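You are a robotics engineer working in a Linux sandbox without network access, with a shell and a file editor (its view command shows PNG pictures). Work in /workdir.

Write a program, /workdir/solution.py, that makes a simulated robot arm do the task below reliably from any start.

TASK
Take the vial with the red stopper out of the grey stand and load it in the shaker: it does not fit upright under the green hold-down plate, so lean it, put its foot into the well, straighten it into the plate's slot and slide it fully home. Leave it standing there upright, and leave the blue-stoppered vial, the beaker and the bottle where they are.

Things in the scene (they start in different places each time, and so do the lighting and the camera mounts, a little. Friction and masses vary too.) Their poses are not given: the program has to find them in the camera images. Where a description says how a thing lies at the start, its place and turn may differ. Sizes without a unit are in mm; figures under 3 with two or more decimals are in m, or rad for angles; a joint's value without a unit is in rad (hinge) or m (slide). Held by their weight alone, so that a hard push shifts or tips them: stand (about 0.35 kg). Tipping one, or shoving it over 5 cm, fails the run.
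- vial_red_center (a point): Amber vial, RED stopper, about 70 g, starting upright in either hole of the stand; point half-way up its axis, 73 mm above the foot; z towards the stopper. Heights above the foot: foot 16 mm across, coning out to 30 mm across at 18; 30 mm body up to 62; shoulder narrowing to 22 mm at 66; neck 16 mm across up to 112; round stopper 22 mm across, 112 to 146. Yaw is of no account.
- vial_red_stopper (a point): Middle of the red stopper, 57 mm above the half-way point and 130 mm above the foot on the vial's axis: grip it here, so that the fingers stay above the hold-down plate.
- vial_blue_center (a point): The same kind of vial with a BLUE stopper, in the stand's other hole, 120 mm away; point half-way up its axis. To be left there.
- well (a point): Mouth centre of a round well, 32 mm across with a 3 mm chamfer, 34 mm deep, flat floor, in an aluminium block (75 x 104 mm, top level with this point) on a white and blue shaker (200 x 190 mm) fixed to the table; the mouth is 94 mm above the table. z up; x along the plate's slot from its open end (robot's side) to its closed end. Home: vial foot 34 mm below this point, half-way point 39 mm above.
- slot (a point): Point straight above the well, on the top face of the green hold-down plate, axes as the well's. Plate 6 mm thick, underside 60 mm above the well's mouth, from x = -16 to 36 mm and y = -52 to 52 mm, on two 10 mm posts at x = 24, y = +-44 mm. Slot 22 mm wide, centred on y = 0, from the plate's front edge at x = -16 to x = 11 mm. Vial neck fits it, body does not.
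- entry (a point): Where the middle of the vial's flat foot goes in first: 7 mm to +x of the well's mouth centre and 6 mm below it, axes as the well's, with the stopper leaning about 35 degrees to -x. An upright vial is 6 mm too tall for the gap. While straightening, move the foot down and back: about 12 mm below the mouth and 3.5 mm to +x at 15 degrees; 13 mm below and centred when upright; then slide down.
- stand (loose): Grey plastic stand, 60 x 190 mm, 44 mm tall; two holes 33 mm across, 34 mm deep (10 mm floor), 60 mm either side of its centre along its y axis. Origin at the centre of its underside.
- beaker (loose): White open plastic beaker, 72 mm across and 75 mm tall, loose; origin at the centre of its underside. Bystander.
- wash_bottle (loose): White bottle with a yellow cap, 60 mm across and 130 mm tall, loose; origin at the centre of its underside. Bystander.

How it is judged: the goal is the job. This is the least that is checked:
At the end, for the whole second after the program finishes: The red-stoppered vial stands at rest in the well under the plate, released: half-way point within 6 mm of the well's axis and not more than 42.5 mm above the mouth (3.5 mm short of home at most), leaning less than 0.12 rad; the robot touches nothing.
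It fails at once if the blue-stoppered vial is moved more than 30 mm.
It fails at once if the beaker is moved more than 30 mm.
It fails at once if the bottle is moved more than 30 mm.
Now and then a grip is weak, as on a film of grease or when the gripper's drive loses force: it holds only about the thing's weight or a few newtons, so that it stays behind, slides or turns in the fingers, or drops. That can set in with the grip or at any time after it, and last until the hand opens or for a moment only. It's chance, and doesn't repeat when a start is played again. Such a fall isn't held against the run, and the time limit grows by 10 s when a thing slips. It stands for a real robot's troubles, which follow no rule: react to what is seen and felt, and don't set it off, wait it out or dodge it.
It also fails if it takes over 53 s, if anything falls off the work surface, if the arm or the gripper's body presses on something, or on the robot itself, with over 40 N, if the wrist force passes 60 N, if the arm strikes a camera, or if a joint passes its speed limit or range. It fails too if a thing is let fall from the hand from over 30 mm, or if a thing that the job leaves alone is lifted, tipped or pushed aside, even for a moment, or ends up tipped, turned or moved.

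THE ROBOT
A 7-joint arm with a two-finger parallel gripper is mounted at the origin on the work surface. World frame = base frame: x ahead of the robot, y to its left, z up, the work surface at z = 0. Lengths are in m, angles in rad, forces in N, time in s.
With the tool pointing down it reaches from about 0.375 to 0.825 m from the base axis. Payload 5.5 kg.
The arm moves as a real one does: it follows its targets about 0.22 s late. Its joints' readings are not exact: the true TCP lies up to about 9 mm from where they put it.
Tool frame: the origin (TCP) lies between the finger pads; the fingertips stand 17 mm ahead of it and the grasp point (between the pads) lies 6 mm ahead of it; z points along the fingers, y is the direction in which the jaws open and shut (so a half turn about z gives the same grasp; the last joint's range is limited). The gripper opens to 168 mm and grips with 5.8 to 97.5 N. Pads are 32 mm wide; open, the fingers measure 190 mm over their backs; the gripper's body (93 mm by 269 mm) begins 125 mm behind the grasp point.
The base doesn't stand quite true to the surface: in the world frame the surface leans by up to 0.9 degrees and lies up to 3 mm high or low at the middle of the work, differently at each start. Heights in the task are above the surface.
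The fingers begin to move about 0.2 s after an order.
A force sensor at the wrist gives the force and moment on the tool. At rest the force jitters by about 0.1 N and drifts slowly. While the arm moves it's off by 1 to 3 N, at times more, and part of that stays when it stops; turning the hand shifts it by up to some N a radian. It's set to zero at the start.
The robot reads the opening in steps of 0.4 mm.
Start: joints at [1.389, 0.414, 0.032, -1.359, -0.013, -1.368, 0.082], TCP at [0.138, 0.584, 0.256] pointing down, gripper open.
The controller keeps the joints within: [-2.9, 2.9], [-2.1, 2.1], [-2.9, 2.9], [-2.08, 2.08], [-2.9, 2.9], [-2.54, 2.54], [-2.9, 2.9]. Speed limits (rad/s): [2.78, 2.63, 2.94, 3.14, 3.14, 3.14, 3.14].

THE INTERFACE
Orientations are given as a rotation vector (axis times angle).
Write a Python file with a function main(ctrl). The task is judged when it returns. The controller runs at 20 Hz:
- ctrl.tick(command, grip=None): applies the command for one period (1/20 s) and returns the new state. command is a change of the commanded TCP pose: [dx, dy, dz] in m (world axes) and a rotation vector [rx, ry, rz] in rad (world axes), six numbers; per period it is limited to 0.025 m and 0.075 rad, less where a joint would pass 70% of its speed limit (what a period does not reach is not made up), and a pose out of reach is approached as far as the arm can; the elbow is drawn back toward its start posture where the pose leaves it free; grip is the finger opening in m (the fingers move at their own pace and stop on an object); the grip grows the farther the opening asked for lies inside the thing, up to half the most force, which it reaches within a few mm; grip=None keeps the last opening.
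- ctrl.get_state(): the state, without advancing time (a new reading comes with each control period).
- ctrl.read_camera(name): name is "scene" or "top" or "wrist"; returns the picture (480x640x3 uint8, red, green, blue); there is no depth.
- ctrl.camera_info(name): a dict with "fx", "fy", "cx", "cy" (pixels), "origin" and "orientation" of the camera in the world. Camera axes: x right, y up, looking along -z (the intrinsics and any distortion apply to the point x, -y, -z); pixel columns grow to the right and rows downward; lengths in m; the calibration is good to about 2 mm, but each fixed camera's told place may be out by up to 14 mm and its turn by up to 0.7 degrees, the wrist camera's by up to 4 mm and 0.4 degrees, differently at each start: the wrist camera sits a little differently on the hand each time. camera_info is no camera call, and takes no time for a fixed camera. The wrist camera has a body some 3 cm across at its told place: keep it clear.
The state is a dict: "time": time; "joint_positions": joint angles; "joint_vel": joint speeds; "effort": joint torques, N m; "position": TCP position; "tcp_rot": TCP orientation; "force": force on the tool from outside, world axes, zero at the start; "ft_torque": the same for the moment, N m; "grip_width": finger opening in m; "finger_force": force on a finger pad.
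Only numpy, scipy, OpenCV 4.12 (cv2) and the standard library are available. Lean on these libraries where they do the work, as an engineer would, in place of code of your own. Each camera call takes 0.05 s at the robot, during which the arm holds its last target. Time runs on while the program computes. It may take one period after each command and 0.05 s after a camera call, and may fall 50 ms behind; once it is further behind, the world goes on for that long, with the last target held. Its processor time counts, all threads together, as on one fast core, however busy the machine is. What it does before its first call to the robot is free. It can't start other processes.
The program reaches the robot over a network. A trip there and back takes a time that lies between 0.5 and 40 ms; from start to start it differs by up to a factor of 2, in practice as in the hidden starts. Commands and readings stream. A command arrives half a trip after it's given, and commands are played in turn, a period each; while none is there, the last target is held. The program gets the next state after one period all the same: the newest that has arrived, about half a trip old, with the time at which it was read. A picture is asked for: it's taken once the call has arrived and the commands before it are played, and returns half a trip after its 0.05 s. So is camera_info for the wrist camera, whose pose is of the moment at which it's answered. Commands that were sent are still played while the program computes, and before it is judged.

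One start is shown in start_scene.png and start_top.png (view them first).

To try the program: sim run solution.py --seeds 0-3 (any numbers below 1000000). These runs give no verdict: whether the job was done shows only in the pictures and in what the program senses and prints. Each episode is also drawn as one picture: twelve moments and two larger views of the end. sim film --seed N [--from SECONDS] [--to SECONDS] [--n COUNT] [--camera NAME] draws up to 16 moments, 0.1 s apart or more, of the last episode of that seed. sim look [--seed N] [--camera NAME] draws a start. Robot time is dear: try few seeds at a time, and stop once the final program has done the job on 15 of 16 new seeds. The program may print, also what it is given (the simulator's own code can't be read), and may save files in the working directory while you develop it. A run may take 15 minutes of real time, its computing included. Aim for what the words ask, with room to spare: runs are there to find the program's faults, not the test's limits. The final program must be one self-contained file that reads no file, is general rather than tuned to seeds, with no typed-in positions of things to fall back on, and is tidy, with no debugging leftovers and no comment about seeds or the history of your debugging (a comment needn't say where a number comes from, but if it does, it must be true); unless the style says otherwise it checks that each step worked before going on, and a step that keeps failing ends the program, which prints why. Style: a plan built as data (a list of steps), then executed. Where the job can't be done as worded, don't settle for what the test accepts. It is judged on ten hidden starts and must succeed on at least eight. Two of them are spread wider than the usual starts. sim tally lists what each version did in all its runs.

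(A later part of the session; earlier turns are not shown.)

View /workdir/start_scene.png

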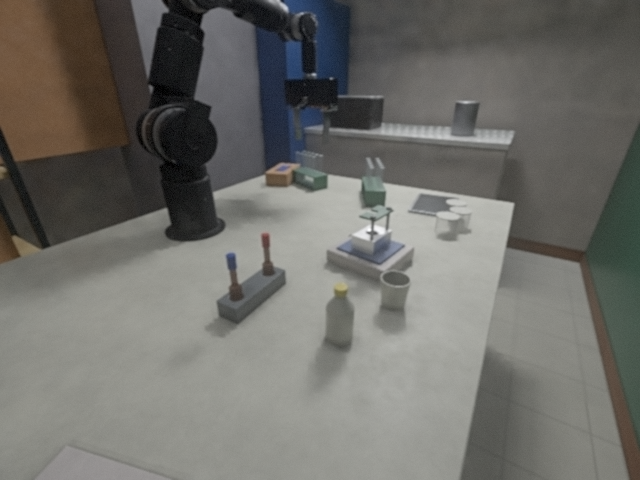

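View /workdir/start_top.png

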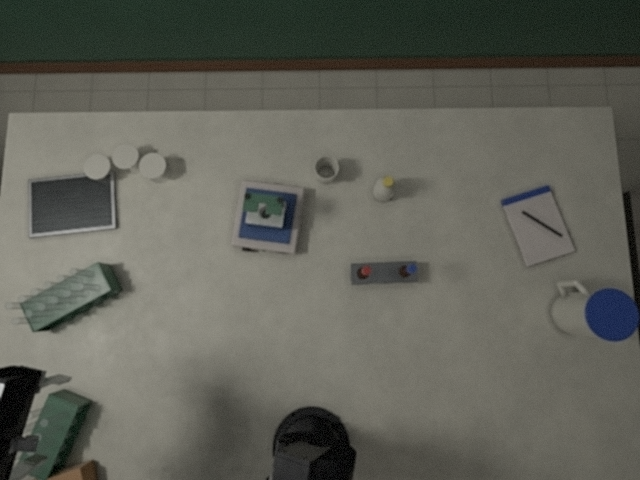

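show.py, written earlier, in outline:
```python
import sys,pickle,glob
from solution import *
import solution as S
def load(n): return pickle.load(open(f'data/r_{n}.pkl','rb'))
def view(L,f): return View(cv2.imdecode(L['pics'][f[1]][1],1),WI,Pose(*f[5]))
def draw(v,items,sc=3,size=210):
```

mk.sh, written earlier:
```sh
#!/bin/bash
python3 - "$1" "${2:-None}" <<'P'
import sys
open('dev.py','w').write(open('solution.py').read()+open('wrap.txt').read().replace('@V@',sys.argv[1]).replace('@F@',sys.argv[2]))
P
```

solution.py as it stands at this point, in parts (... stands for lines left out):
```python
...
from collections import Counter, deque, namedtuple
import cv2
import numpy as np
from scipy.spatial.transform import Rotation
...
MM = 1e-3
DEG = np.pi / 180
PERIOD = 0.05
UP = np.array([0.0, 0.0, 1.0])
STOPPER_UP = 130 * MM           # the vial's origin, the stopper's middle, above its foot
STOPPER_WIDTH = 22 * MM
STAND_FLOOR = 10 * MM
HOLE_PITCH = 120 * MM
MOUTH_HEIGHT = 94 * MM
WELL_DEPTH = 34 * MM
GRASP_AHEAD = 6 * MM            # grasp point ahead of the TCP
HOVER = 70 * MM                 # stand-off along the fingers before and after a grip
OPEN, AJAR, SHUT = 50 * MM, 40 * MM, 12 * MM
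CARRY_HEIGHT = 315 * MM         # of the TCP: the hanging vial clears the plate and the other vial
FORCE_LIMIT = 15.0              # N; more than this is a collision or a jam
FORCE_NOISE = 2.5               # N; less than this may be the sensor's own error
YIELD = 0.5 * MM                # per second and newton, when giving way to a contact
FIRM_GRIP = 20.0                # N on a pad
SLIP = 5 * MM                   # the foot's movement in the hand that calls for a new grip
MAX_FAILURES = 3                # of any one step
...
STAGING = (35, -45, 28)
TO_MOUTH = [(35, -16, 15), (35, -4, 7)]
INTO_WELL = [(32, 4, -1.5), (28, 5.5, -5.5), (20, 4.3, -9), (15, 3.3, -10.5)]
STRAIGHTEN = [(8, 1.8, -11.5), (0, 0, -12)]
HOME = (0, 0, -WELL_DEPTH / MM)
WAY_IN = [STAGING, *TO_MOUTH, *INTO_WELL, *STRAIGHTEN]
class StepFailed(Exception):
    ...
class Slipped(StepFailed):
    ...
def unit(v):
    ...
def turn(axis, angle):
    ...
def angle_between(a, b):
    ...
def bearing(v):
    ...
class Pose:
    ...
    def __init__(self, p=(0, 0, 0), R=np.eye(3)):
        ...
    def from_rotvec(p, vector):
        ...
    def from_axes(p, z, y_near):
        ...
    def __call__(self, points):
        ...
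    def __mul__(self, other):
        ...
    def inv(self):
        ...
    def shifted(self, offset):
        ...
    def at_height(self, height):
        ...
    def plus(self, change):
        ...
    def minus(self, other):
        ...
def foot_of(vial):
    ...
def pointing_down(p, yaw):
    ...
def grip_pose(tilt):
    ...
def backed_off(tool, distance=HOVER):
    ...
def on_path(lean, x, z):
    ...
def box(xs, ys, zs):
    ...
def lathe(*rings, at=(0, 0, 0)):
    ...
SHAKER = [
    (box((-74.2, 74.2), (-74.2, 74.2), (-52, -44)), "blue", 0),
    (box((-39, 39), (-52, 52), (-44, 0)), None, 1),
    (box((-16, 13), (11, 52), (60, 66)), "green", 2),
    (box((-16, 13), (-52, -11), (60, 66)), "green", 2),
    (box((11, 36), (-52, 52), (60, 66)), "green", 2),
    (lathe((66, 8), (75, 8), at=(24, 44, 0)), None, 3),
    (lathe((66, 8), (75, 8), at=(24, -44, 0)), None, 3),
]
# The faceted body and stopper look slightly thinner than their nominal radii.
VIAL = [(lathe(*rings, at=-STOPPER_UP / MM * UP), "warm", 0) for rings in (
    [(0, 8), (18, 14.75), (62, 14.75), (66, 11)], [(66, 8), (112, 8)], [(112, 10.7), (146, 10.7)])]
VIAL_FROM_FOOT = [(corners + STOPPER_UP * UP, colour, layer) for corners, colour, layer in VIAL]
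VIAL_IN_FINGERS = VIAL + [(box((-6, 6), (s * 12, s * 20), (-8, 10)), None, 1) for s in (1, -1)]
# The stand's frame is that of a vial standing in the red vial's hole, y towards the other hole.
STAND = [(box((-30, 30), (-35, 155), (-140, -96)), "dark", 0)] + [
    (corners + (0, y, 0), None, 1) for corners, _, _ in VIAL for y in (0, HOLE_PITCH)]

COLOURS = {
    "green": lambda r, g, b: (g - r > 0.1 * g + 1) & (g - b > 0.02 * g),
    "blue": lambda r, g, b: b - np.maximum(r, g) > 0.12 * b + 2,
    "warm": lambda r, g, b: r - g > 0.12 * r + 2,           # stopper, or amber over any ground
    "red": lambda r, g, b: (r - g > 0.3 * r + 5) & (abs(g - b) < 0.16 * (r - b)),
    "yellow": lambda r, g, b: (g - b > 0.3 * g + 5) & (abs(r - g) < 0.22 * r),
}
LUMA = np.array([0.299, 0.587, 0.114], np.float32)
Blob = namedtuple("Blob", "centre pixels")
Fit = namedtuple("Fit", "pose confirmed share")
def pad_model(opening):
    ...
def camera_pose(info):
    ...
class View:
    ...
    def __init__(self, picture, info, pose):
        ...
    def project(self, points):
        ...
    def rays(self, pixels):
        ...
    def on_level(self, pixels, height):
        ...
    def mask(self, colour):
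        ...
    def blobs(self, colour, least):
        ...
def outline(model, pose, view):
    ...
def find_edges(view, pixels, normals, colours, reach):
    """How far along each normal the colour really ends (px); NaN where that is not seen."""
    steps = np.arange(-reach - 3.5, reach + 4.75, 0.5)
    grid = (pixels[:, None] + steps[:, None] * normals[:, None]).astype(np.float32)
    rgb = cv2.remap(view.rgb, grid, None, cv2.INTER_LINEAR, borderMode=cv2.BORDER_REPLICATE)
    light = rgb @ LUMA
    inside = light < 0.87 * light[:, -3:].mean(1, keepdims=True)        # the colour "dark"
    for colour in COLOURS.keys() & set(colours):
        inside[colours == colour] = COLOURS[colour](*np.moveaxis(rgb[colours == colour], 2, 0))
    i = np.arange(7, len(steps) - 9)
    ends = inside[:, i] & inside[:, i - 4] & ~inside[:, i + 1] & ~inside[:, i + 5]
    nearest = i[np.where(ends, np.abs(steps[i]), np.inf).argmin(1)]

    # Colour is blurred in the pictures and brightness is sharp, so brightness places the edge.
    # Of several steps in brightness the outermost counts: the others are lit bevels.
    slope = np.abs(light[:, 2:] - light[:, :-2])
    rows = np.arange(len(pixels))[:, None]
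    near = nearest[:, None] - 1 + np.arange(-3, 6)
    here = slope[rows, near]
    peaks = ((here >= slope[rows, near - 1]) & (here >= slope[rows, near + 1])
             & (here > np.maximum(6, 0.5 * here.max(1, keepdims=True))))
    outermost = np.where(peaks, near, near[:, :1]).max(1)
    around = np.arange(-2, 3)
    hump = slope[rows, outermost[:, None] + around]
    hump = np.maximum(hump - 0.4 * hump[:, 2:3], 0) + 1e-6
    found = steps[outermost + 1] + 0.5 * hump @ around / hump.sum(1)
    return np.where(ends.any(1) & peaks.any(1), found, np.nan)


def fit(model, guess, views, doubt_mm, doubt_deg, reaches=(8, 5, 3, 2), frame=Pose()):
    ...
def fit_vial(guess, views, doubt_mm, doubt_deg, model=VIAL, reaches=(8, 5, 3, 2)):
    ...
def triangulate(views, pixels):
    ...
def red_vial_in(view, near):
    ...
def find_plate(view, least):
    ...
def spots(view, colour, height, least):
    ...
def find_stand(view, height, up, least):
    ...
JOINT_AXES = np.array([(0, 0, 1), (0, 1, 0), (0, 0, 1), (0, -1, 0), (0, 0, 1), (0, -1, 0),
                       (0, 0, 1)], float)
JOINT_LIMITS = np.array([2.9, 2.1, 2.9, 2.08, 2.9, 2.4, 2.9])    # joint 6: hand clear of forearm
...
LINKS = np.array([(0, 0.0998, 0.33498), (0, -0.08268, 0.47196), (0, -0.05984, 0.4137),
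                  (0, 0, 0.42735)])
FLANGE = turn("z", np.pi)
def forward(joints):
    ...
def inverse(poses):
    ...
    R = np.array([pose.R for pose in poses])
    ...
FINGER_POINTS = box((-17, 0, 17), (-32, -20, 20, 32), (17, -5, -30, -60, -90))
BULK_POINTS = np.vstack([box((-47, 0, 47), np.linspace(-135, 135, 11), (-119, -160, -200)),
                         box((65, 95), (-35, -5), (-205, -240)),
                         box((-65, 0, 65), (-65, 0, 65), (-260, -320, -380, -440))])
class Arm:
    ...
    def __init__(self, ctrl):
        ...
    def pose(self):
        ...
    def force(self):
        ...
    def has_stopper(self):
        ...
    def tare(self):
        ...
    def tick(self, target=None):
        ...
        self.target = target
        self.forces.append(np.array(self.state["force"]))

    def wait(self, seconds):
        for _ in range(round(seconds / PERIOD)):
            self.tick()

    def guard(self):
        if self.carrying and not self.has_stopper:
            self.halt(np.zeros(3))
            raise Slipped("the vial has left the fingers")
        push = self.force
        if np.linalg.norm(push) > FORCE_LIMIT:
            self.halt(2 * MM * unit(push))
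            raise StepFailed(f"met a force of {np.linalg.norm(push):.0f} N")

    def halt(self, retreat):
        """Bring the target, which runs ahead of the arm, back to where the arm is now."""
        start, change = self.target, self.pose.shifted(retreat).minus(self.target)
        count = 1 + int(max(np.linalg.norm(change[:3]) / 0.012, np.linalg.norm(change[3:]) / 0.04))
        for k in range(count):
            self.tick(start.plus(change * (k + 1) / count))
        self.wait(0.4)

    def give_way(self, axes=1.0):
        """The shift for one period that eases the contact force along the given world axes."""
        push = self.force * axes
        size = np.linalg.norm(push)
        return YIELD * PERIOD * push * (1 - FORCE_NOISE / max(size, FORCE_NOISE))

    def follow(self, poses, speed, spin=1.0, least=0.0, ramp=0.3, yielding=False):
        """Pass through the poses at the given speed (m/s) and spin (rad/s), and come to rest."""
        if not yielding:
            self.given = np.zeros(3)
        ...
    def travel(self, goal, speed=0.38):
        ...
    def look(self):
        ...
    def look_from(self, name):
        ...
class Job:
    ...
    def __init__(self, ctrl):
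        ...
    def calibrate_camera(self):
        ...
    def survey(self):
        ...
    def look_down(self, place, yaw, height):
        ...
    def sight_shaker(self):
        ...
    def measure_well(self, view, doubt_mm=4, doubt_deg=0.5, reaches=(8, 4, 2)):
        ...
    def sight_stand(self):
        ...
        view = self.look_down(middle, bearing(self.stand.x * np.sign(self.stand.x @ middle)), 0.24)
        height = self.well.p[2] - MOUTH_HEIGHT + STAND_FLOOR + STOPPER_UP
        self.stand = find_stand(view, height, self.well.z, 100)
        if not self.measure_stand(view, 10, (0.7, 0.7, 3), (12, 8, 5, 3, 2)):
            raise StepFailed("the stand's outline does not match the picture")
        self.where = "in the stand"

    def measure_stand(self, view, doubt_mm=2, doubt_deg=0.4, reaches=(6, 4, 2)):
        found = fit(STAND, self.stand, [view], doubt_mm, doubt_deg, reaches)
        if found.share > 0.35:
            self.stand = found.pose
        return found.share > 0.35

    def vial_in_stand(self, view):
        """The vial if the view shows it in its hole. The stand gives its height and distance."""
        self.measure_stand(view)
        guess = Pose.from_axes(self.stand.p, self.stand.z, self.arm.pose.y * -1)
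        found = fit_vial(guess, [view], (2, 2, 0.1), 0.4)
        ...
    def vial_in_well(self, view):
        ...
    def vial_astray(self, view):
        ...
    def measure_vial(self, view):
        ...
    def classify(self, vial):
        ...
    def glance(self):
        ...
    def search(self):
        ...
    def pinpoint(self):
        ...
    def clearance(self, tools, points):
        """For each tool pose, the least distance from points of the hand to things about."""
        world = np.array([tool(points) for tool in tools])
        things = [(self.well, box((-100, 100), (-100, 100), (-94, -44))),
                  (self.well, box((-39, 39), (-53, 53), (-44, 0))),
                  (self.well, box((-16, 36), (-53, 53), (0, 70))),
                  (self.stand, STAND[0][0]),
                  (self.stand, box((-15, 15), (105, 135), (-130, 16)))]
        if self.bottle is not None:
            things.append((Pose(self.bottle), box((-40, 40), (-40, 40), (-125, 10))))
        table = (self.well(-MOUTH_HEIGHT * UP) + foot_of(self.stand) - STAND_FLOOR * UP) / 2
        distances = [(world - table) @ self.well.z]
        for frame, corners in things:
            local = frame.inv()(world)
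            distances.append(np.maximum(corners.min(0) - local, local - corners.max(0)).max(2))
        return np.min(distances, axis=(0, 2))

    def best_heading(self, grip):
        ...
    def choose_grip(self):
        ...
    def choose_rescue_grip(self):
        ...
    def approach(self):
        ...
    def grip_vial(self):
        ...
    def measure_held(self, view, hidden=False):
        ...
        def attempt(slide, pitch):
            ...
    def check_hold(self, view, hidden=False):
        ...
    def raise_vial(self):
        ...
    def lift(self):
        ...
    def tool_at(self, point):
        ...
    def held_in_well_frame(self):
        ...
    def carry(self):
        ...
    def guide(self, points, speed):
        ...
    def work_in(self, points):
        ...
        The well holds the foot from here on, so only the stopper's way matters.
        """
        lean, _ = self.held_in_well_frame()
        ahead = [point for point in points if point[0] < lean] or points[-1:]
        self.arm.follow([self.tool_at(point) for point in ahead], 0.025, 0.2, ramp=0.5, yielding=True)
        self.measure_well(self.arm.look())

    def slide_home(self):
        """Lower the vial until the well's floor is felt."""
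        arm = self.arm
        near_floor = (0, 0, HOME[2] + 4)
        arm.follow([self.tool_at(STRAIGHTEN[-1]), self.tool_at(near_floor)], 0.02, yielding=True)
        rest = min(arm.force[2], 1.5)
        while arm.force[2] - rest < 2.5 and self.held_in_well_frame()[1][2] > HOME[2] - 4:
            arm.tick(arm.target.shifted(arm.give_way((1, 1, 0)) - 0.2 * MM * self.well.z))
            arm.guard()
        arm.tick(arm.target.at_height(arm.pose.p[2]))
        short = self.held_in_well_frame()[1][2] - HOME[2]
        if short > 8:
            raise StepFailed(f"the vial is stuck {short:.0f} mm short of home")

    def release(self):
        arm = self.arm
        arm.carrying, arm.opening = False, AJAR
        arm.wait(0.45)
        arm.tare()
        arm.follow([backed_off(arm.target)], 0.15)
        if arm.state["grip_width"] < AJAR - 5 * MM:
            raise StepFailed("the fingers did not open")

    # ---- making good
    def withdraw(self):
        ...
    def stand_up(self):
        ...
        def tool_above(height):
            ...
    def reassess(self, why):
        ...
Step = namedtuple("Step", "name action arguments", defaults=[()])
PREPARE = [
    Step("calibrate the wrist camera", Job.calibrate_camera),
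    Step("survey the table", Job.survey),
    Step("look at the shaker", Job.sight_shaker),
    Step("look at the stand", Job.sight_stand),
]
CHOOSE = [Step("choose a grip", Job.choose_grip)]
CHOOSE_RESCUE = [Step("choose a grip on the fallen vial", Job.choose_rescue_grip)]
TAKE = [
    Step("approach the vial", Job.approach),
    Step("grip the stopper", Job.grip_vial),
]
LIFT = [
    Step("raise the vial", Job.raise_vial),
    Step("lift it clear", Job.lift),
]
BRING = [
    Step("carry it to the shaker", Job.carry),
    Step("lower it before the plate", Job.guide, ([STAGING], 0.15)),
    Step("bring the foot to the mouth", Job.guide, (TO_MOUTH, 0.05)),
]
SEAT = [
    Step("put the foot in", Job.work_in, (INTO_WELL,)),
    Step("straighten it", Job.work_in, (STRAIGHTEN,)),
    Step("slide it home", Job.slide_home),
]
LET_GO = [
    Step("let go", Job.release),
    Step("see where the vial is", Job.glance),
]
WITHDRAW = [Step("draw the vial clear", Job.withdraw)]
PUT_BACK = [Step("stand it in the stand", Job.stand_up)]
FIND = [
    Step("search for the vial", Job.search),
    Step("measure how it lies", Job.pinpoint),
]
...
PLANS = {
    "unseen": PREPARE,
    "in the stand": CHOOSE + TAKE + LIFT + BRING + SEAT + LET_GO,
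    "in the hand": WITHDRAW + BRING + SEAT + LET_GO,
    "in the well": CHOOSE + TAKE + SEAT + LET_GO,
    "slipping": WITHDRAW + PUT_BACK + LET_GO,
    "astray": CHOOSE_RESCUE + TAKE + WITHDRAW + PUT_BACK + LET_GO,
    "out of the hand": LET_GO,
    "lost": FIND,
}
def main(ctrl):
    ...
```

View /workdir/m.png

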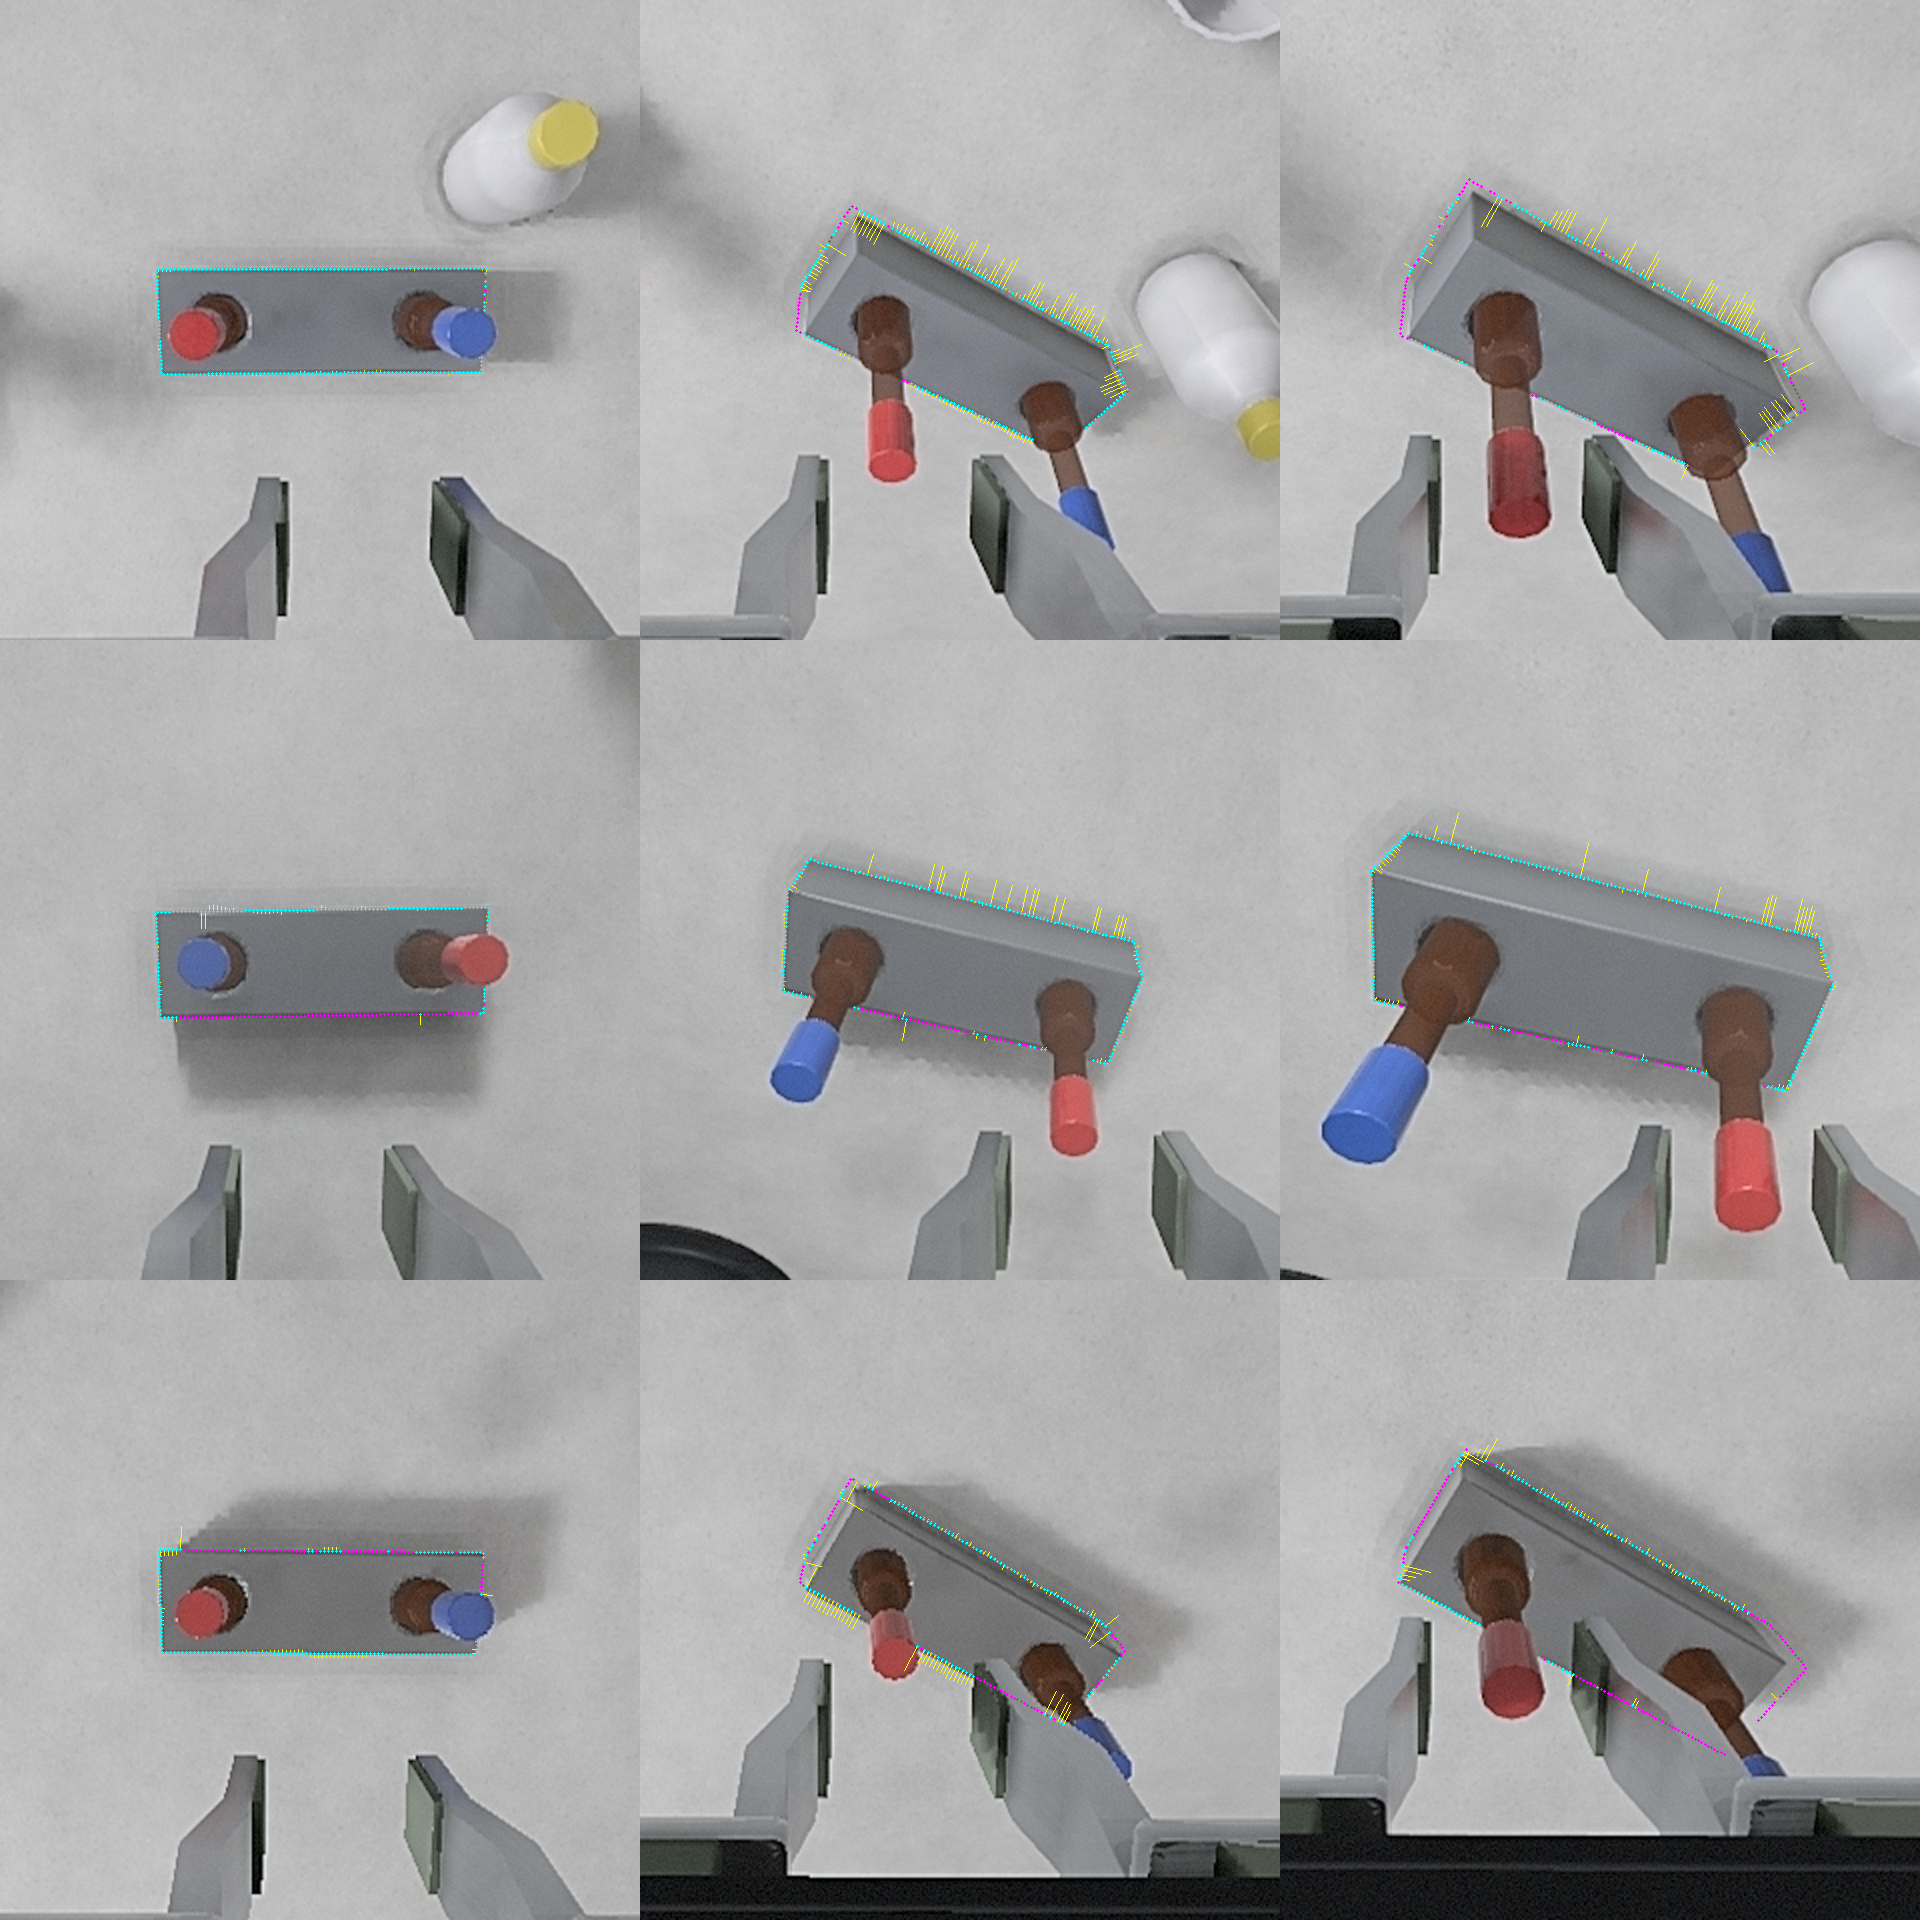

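```bash
cd /workdir; python3 - <<'E'
s=open('solution.py').read()
def rep(a,b):
    global s
    assert s.count(a)==1,(a,s.count(a)); s=s.replace(a,b)
rep('''STAND = [(box((-30, 30), (-35, 155), (-140, -96)), "dark", 0)] + [
    (corners + (0, y, 0), None, 1) for corners, _, _ in VIAL for y in (0, HOLE_PITCH)]
''','''# Only its top face counts: the lower edges merge with their mirror image in the table.
STAND = [(box((-30, 30), (-35, 155), (-96,)), "any", 0)] + [
    (lathe(*rings, at=(0, y, -130)), None, 1) for y in (0, HOLE_PITCH / MM)
    for rings in ([(34, 16), (66, 16)], [(66, 11), (146, 12)])]
''')
rep("(self.stand, STAND[0][0])","(self.stand, box((-30, 30), (-35, 155), (-140, -96)))")
rep('''    nearest = i[np.where(ends, np.abs(steps[i]), np.inf).argmin(1)]

''','''    nearest = i[np.where(ends, np.abs(steps[i]), np.inf).argmin(1)]
    slope = np.abs(light[:, 2:] - light[:, :-2])
    plain = colours == "any"                                            # any step in brightness
    nearest[plain] = i[(slope[plain][:, i - 1] / (1 + (steps[i] / reach) ** 2)).argmax(1)]

''')
rep('''bevels.
    slope = np.abs(light[:, 2:] - light[:, :-2])
''','''bevels.
''')
rep("np.where(ends.any(1) & peaks","np.where((plain | ends.any(1)) & peaks")
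open('solution.py','w').write(s)
E
cat > t8.py <<'E'
from show import *
o=[]
for n in sys.argv[1:]:
    L=load(n);print(n);F=[f for f in L['fits'] if f[0]=='stand'][:3]
    st=fit(STAND,Pose(*F[0][2]),[view(L,F[0])],10,(.7,.7,3),(12,8,5,3,2));o.append(draw(view(L,F[0]),[(STAND,st.pose)],2,320))
    r=fit_vial(st.pose,[view(L,F[0])],(2,2,.1),.1);print(st.pose.p*1e3,round(st.share,2),'vial off',(r.pose.p-st.pose.p)*1e3,r.share)
    for f in F[1:]:
        v=view(L,f);s2=fit(STAND,st.pose,[v],3,.4,(6,4,2));o.append(draw(v,[(STAND,s2.pose)],2,320))
        r=fit_vial(s2.pose,[v],(2,2,.1),.4);r2=fit_vial(s2.pose,[v],20,.4)
        print('  ',(s2.pose.p-st.pose.p)*1e3,round(s2.share,2),'vial off',(r.pose.p-s2.pose.p)*1e3,round(r.share,2),'free',(r2.pose.p-s2.pose.p)*1e3,round(r2.share,2))
sheet(o[:9])
E
python3 t8.py 7c5fce c46e9d 664a28
```

View /workdir/m.png

```text
7c5fce
[576.2 -79.5 137.8] 1.0 vial off [-0.  -0.6 -0. ] 0.6140350877192983
   [-2.5 -3.2 -0.4] 0.9 vial off [ 1.3  0.  -0. ] 0.76 free [-1.  -2.  -2.9] 0.76
   [-0.9 -3.5  0.4] 0.87 vial off [ 0.6  0.2 -0. ] 0.8 free [-1.  -1.2 -1.7] 0.8
c46e9d
[ 430.1 -186.2  136.7] 0.78 vial off [-0.4  1.   0. ] 0.7297297297297297
   [0.7 1.3 2.2] 0.85 vial off [ 0.4  0.2 -0. ] 0.77 free [-2.3 -0.9 -3.1] 0.8
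   [1.  0.6 1.7] 0.9 vial off [ 0.1  0.4 -0. ] 0.78 free [-2.5 -0.8 -2.4] 0.81
664a28
[ 477.8 -254.2  131.8] 0.98 vial off [-0.5 -1.  -0. ] 0.5555555555555556
   [-0.3 -0.9  1.5] 0.82 vial off [ 0.2  0.1 -0. ] 0.74 free [ -5.9   0.5 -12. ] 0.8
   [-0.4 -1.8  1.6] 0.79 vial off [ 0.9  0.8 -0. ] 0.67 free [-5.   1.3 -8.4] 0.78
```

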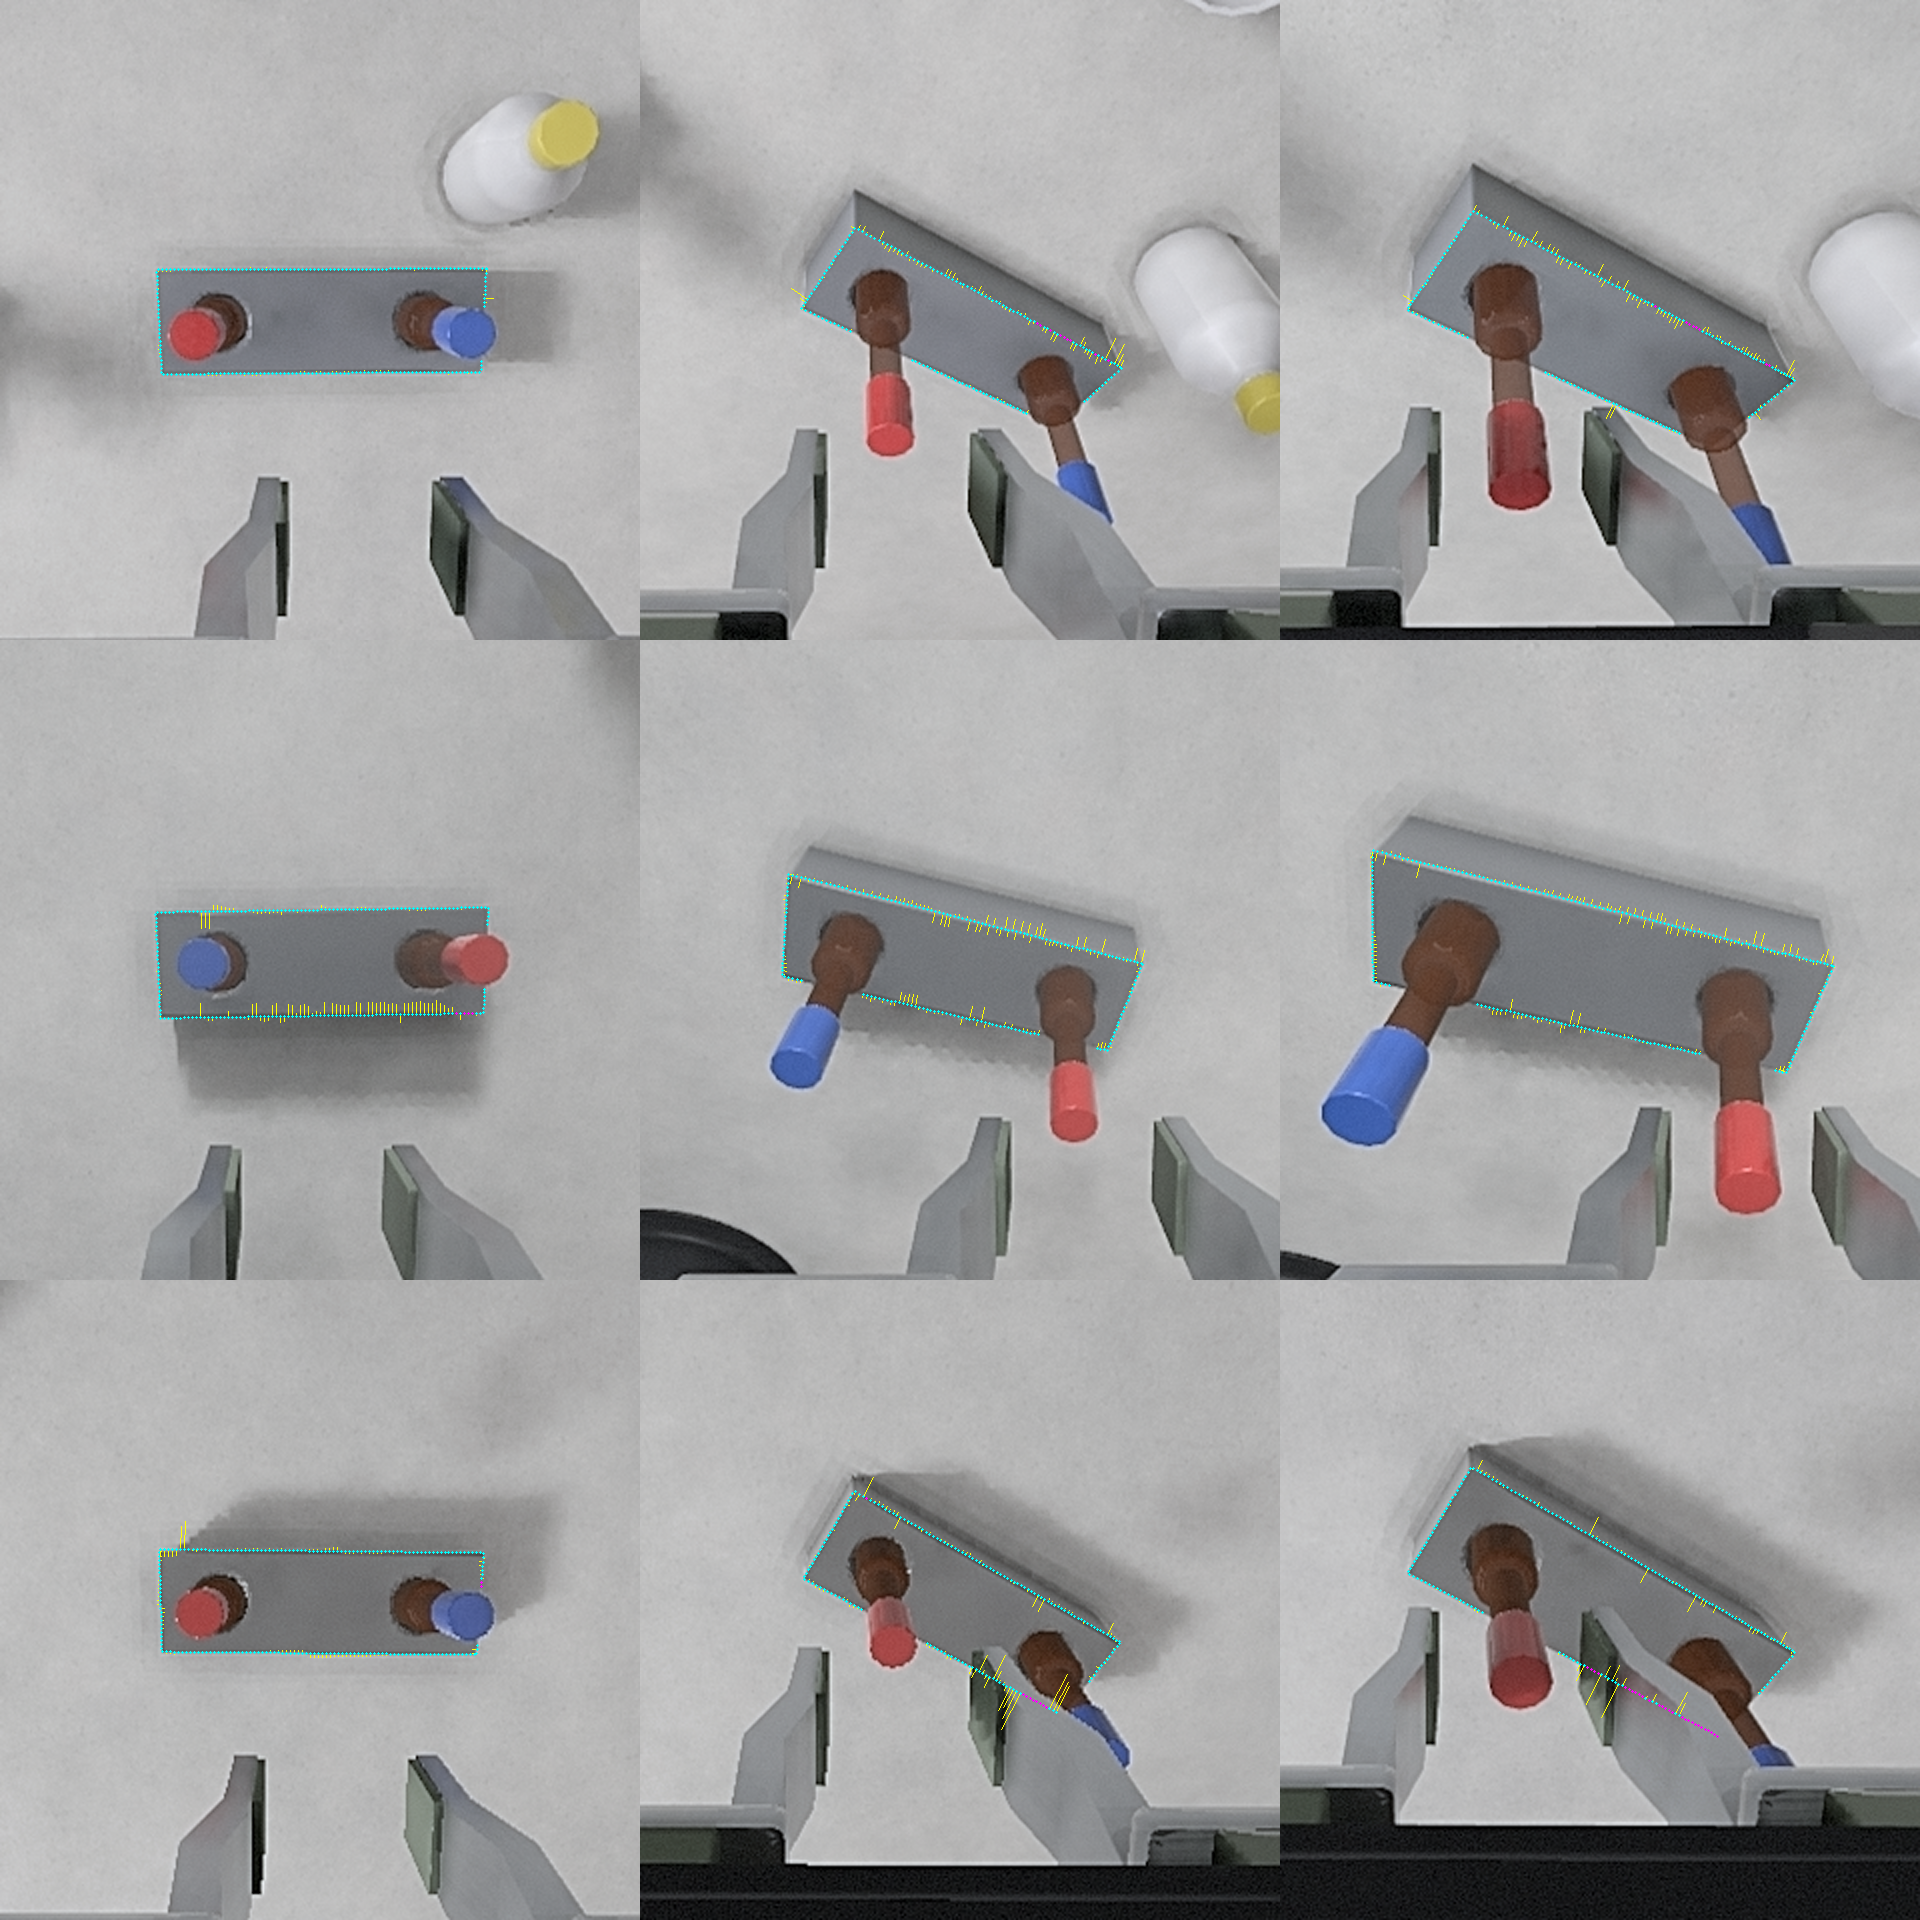

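```bash
cd /workdir; python3 - <<'E'
s=open('solution.py').read()
def rep(a,b):
    global s
    assert s.count(a)==1,(a,s.count(a)); s=s.replace(a,b)
rep('''    def measure_stand(self, view, doubt_mm=2, doubt_deg=0.4, reaches=(6, 4, 2)):
        found = fit(STAND, self.stand, [view], doubt_mm, doubt_deg, reaches)
        if found.share > 0.35:
            self.stand = found.pose
        return found.share > 0.35
''','''    def measure_stand(self, view, doubt_mm=2, doubt_deg=0.4, reaches=(7, 4, 3, 2)):
        found = fit(STAND, self.stand, [view], doubt_mm, doubt_deg, reaches)
        if found.share > 0.55:
            self.stand = found.pose
        return found.share > 0.55
''')
a=s.index("    def guard(");b=s.index("    def give_way(")
s=s[:a]+'''    def guard(self):
        if self.carrying and not self.has_stopper:
            self.halt()
            raise Slipped("the vial has left the fingers")
        push = np.linalg.norm(self.force)
        if push > FORCE_LIMIT:
            self.halt()
            raise StepFailed(f"met a force of {push:.0f} N")

    def halt(self):
        """Bring the target, which runs ahead, back to the arm, and ease off whatever it presses on."""
        start, change = self.target, self.pose.minus(self.target)
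        count = 1 + int(max(np.linalg.norm(change[:3]) / 0.012, np.linalg.norm(change[3:]) / 0.04))
        for k in range(count):
            self.tick(start.plus(change * (k + 1) / count))
        for _ in range(20):
            if np.linalg.norm(self.force) < FORCE_LIMIT / 2:
                break
            self.tick(self.target.shifted(0.5 * MM * unit(self.force)))
        self.wait(0.35)

'''+s[b:]
a=s.index("    def slide_home(");b=s.index("    def release(")
s=s[:a]+'''    def slide_home(self):
        """Lower the vial, giving way sideways, until the well's floor is felt."""
        arm = self.arm
        arm.follow([self.tool_at(STRAIGHTEN[-1]), self.tool_at((0, 0, -18))], 0.02, yielding=True)
        rest, blocked = min(arm.force[2], 1.5), 0.0
        while True:
            short = self.held_in_well_frame()[1][2] - HOME[2]
            pressing = arm.force[2] - rest > FORCE_NOISE
            blocked += PERIOD * pressing
            if short < -4 or (pressing and short < 4) or blocked > 1.5:
                break
            speed = 0.0 if pressing else 0.012 if short > 7 else 0.004
            arm.tick(arm.target.shifted(arm.give_way((1, 1, 0)) - speed * PERIOD * self.well.z))
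            arm.guard()
        arm.tick(arm.target.at_height(arm.pose.p[2] + 0.3 * MM))
        if short > 12:
            raise StepFailed(f"the vial is stuck {short:.0f} mm short of home")

'''+s[b:]
open('solution.py','w').write(s)
w=open('wrap.txt').read()
w=w.replace("    if VERB: print('    %-6s","    global _LASTP\n    key=(nm,len(_LOG['pics']));rep=key==_LASTP;_LASTP=key\n    if VERB>1 and not rep: print('    %-6s").replace("_main=main;","_LASTP=None;_main=main;")
w=w.replace("if VERB: print('%.1f %s'%(_CC.t,st.name))","if VERB>1: print('%.1f %s'%(_CC.t,st.name))")
w=w.replace("            if S and VERB:\n","""            if S and VERB==1:
                F=np.array([s['force'] for s in S])-job.arm.zero;print('%.1f %-28s'%(_CC.t0,st.name),'Fmax',F[np.linalg.norm(F,axis=1).argmax()],*(('give',job.arm.given*1e3,'foot',job.held_in_well_frame()[1]) if job.arm.carrying else ()),'shares',' '.join('%s %.2f'%(k,max(f[6] for f in _LOG['fits'][nf:] if f[0]==k)) for k in sorted({f[0] for f in _LOG['fits'][nf:]})))
            if S and VERB>1:
""").replace("n=len(_LOG['ticks'])\n","n=len(_LOG['ticks']);nf=len(_LOG['fits'])\n")
open('wrap.txt','w').write(w)
E
./mk.sh 1; sim run dev.py --seeds 0,2,3,4,5,6
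```

```text
seed 0: ran (28.18 s, 0.29 s of it while the program computed)
  peaks (forces smoothed over 0.04 s; joint_speed as a share of its limit): {'wrist_N': 10.08, 'joint_speed': 0.4}
  printed:
    0.0 look at the shaker           Fmax [-5.4  5.9 -0.2] shares shaker 0.82
    2.7 look at the stand            Fmax [ 0.6 -4.2 -0.2] shares stand 1.00
    5.1 approach the vial            Fmax [ 0.5 -3.7  2.8] shares stand 0.87 vial 0.76
    7.1 grip the stopper             Fmax [-0.4  0.7  1.8] give [0. 0. 0.] foot [ 158.9 -257.4  -82.9] shares stand 0.84 vial 0.79
    9.4 raise the vial               Fmax [ 0.3  0.2 -1.9] give [0. 0. 0.] foot [ 159.2 -257.1  -63.2] shares held 0.79
    10.3 lift it clear                Fmax [ 0.6 -0.9 -2.3] give [0. 0. 0.] foot [ 156.9 -256.4   88.6] shares held 0.81
    11.6 carry it to the shaker       Fmax [-0.2  5.  -0.1] give [0. 0. 0.] foot [-44.9   1.8 106.4] shares held 0.78 shaker 0.74
    13.8 lower it before the plate    Fmax [-0.4  0.1 -1.5] give [0. 0. 0.] foot [-45.2   0.8  28.8] shares held 0.76 shaker 0.72
    15.2 bring the foot to the mouth  Fmax [-0.6 -0.6  0.1] give [0. 0. 0.] foot [-4.  -0.7  8.3] shares held 0.78 shaker 0.88
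    16.9 put the foot in              Fmax [-0.2 -0.3 -1.9] give [0. 0. 0.] foot [  3.3  -0.9 -11.9] shares shaker 0.74
    19.9 straighten it                Fmax [-0.9 -0.3 -2.3] give [0. 0. 0.] foot [  0.1   1.2 -11.2] shares shaker 0.87
    22.1 slide it home                Fmax [-0.  -0.2  7.5] give [0. 0. 0.] foot [ -0.1   0.3 -33.8] shares 
    25.2 let go                       Fmax [ 0.6 -0.3 10.2] shares 
    done: the vial stands home in the well
    end 26.7 data/r_cdea7f.pkl
seed 2: ran (28.95 s, 0.2 s of it while the program computed)
  peaks (forces smoothed over 0.04 s; joint_speed as a share of its limit): {'wrist_N': 8.99, 'joint_speed': 0.27}
  printed:
    0.0 look at the shaker           Fmax [ 1.7 -2.8 -0.9] shares shaker 0.91
    2.8 look at the stand            Fmax [ 3.  -0.6 -0.9] shares stand 0.98
    5.1 approach the vial            Fmax [-3.   1.7  0.5] shares stand 0.82 vial 0.67
    6.5 grip the stopper             Fmax [ 0.5 -0.   2.4] give [0. 0. 0.] foot [ -51.3 -483.9  -85.4] shares stand 0.81 vial 0.71
    9.2 raise the vial               Fmax [ 0.2 -0.3 -2.3] give [0. 0. 0.] foot [ -46.5 -484.2  -66.3] shares held 0.67
    10.0 lift it clear                Fmax [ 0.3  0.1 -2.9] give [0. 0. 0.] foot [ -52.2 -484.3   88.6] shares held 0.77
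    11.4 carry it to the shaker       Fmax [-0.2 -3.4  0.2] give [0. 0. 0.] foot [-45.1   1.2 112.1] shares held 0.80 shaker 0.63
    14.1 lower it before the plate    Fmax [-0.2  0.9  1.9] give [0. 0. 0.] foot [-46.4   0.   28.7] shares held 0.82 shaker 0.82
    15.5 bring the foot to the mouth  Fmax [ 0.5 -0.5 -0.9] give [0. 0. 0.] foot [-2.2 -1.9  7.3] shares held 0.73 shaker 0.66
    17.4 put the foot in              Fmax [-0.1  0.5 -1.2] give [0. 0. 0.] foot [  3.8  -1.4 -10.2] shares shaker 0.83
    20.3 straighten it                Fmax [ 0.4 -1.  -0.4] give [0. 0. 0.] foot [ -0.4   0.3 -12.7] shares shaker 0.62
    22.4 slide it home                Fmax [ 0.3 -0.4  8.7] give [0. 0. 0.] foot [  0.4   0.3 -34.5] shares 
    26.0 let go                       Fmax [ 0.2 -0.4  9.6] shares 
    done: the vial stands home in the well
    end 27.5 data/r_64b924.pkl
seed 3: ran (29.0 s, 0.26 s of it while the program computed)
  peaks (forces smoothed over 0.04 s; joint_speed as a share of its limit): {'wrist_N': 11.25, 'joint_speed': 0.24}
  printed:
    0.0 look at the shaker           Fmax [-3.3  2.2  1.2] shares shaker 0.78
    2.6 look at the stand            Fmax [-2.5  2.  -0.3] shares stand 0.86
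    5.1 approach the vial            Fmax [-2.5 -0.4  2.5] shares stand 0.84 vial 0.73
    7.1 grip the stopper             Fmax [-0.1  0.2  4.2] give [0. 0. 0.] foot [ -34.4 -471.3  -83. ] shares stand 0.79 vial 0.78
    9.5 raise the vial               Fmax [-0.4  0.3 10.1] give [0. 0. 0.] foot [ -31.7 -469.1  -63.7] shares held 0.71
    10.3 lift it clear                Fmax [ 0.8  0.4 -3.3] give [0. 0. 0.] foot [ -34.1 -469.7   98.9] shares held 0.84
    11.7 carry it to the shaker       Fmax [ 1.4 -2.5  0.3] give [0. 0. 0.] foot [-42.6   0.2 123.5] shares held 0.80 shaker 0.63
    14.2 lower it before the plate    Fmax [-1.7 -0.5 -1.2] give [0. 0. 0.] foot [-45.    1.5  29.8] shares held 0.75 shaker 0.89
    15.7 bring the foot to the mouth  Fmax [-0.9 -0.1 -1. ] give [0. 0. 0.] foot [-3.6 -2.   7.1] shares held 0.78 shaker 0.69
    17.4 put the foot in              Fmax [ 0.5 -1.4 -0.2] give [0. 0. 0.] foot [  3.4  -1.4 -11.3] shares shaker 0.84
    20.3 straighten it                Fmax [-1.4 -0.4 -0.3] give [0. 0. 0.] foot [  0.    0.3 -11.8] shares shaker 0.84
    22.4 slide it home                Fmax [-0.2  0.3  9.7] give [0. 0. 0.] foot [  0.1   0.1 -35. ] shares 
    26.1 let go                       Fmax [ 0.1 -0.2 11.6] shares 
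    done: the vial stands home in the well
    end 27.6 data/r_b98bac.pkl
seed 4: ran (35.42 s, 0.47 s of it while the program computed)
  peaks (forces smoothed over 0.04 s; joint_speed as a share of its limit): {'wrist_N': 11.71, 'joint_speed': 0.33}
  printed:
    0.0 look at the shaker           Fmax [-3.  -2.5  0.8] shares shaker 0.75
    2.8 look at the stand            Fmax [1.4 3.7 0.1] shares stand 0.92
    5.4 approach the vial            Fmax [-2.5  0.5  0.5] shares stand 0.81 vial 0.75
    6.7 grip the stopper             Fmax [0.5 0.4 1.6] shares stand 0.82 vial 0.82
    'grip the stopper' failed: the fingers have no firm hold of the stopper
    9.3 let go                       Fmax [-1.1  0.1 -2. ] shares 
    10.8 approach the vial            Fmax [-1.2  0.6  0.5] shares stand 0.73 vial 0.72
    11.7 grip the stopper             Fmax [0.  0.2 3.4] give [0. 0. 0.] foot [   6.9 -676.8  -86.1] shares stand 0.83 vial 0.81
    14.0 raise the vial               Fmax [-0.6 -1.4  8.8] give [0. 0. 0.] foot [   7.1 -677.1  -66.6] shares held 0.72
    14.8 lift it clear                Fmax [-0.6 -0.1 -3.4] give [0. 0. 0.] foot [   3.3 -679.1   80.8] shares held 0.79
    16.1 carry it to the shaker       Fmax [ 0.5 -5.3  0. ] give [0. 0. 0.] foot [-46.9  -0.6 111.8] shares held 0.81 shaker 0.59
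    19.8 lower it before the plate    Fmax [0.8 0.7 1.8] give [0. 0. 0.] foot [-44.9   0.4  29.7] shares held 0.69 shaker 0.74
    21.3 bring the foot to the mouth  Fmax [ 1.7 -0.3 -0.5] give [0. 0. 0.] foot [-2.8 -0.9  5.7] shares held 0.82 shaker 0.69
    23.3 put the foot in              Fmax [-0.  -0.9 -0.9] give [0. 0. 0.] foot [ 4.  -1.4 -9.4] shares shaker 0.77
    26.3 straighten it                Fmax [ 0.7 -0.4  0.9] give [0. 0. 0.] foot [ -0.8   0.1 -13.8] shares shaker 0.68
    28.4 slide it home                Fmax [ 0.6 -0.4 12. ] give [0. 0. 0.] foot [  0.6   0.4 -35.4] shares 
    32.4 let go                       Fmax [-0.2 -0.7 11.8] shares 
    done: the vial stands home in the well
    end 33.9 data/r_0bd57d.pkl
seed 5: ran (30.94 s, 0.15 s of it while the program computed)
  peaks (forces smoothed over 0.04 s; joint_speed as a share of its limit): {'wrist_N': 8.56, 'joint_speed': 0.27}
  printed:
    0.0 look at the shaker           Fmax [-3.3  3.4  2.2] shares shaker 0.78
    2.4 look at the stand            Fmax [-2.9  1.5 -0.8] shares stand 0.95
    5.3 approach the vial            Fmax [3.1 2.9 1.7] shares stand 0.61 vial 0.66
    8.4 grip the stopper             Fmax [ 0.  -0.4  1.5] give [0. 0. 0.] foot [ 180.2 -502.3  -82.2] shares stand 0.72 vial 0.65
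    10.9 raise the vial               Fmax [-0.8  0.6 -1.8] give [0. 0. 0.] foot [ 180.2 -502.8  -63.1] shares held 0.77
    11.8 lift it clear                Fmax [-0.4  0.8 -3. ] give [0. 0. 0.] foot [ 178.8 -499.9   89. ] shares held 0.66
    13.2 carry it to the shaker       Fmax [-3.7 -4.9 -2. ] give [0. 0. 0.] foot [-46.7   0.6 104.4] shares held 0.89 shaker 0.63
    16.5 lower it before the plate    Fmax [1.4 0.9 3. ] give [0. 0. 0.] foot [-45.6  -0.2  29.6] shares held 0.84 shaker 0.74
    17.8 bring the foot to the mouth  Fmax [-0.9 -0.5  0.7] give [0. 0. 0.] foot [-4.2 -1.4  7.2] shares held 0.67 shaker 0.81
    19.4 put the foot in              Fmax [1.7 0.6 0.5] give [0. 0. 0.] foot [  3.3  -0.9 -11.8] shares shaker 0.87
    22.4 straighten it                Fmax [ 1.5 -1.2 -0.7] give [0. 0. 0.] foot [  0.3   0.5 -11.3] shares shaker 0.89
    24.6 slide it home                Fmax [ 1.5 -0.5  8.2] give [0. 0. 0.] foot [ -0.1   0.3 -34.7] shares 
    28.0 let go                       Fmax [ 0.2 -0.5  8.8] shares 
    done: the vial stands home in the well
    end 29.5 data/r_0b6f3d.pkl
seed 6: ran (27.99 s, 0.18 s of it while the program computed)
  peaks (forces smoothed over 0.04 s; joint_speed as a share of its limit): {'wrist_N': 10.78, 'joint_speed': 0.38}
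  printed:
    0.0 look at the shaker           Fmax [-3.8  3.2  0.3] shares shaker 0.84
    2.7 look at the stand            Fmax [0.4 3.3 1.5] shares stand 0.97
    4.8 approach the vial            Fmax [ 1.3 -1.4  2.3] shares stand 0.95 vial 0.70
    6.5 grip the stopper             Fmax [ 0.4 -0.1  2. ] give [0. 0. 0.] foot [ -22.2 -319.1  -83.2] shares stand 0.99 vial 0.76
    8.8 raise the vial               Fmax [-0.2 -0.9 -1.7] give [0. 0. 0.] foot [ -24.  -319.5  -63.7] shares held 0.78
    9.7 lift it clear                Fmax [-0.1  0.2 -2.5] give [0. 0. 0.] foot [ -28.4 -319.1   85.7] shares held 0.73
    11.0 carry it to the shaker       Fmax [-3.3  1.7  0.1] give [0. 0. 0.] foot [-44.9  -0.6 106.7] shares held 0.80 shaker 0.65
    13.2 lower it before the plate    Fmax [-0.4  0.4 -1.5] give [0. 0. 0.] foot [-45.7   1.3  28.5] shares held 0.78 shaker 0.69
    14.5 bring the foot to the mouth  Fmax [-0.3  0.4 -1. ] give [0. 0. 0.] foot [-3.9 -1.5  9.5] shares held 0.74 shaker 0.82
    16.2 put the foot in              Fmax [-0.4 -0.7 -1.1] give [0. 0. 0.] foot [  3.2  -0.3 -11.2] shares shaker 0.89
    19.1 straighten it                Fmax [-0.9  0.6 -1.4] give [0. 0. 0.] foot [  0.3   0.8 -12.7] shares shaker 0.78
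    21.3 slide it home                Fmax [-0.1  0.2  8.6] give [0. 0. 0.] foot [  0.    0.2 -35.6] shares 
    25.1 let go                       Fmax [ 0.3 -0.3 11.1] shares 
    done: the vial stands home in the well
    end 26.6 data/r_2383bd.pkl
seed 0 drawn, picture: /workdir/pics/film_15_0.png
seed 2 drawn, picture: /workdir/pics/film_15_2.png
seed 3 drawn, picture: /workdir/pics/film_15_3.png
seed 4 drawn, picture: /workdir/pics/film_15_4.png
seed 5 drawn, picture: /workdir/pics/film_15_5.png
seed 6 drawn, picture: /workdir/pics/film_15_6.png
6 run
```

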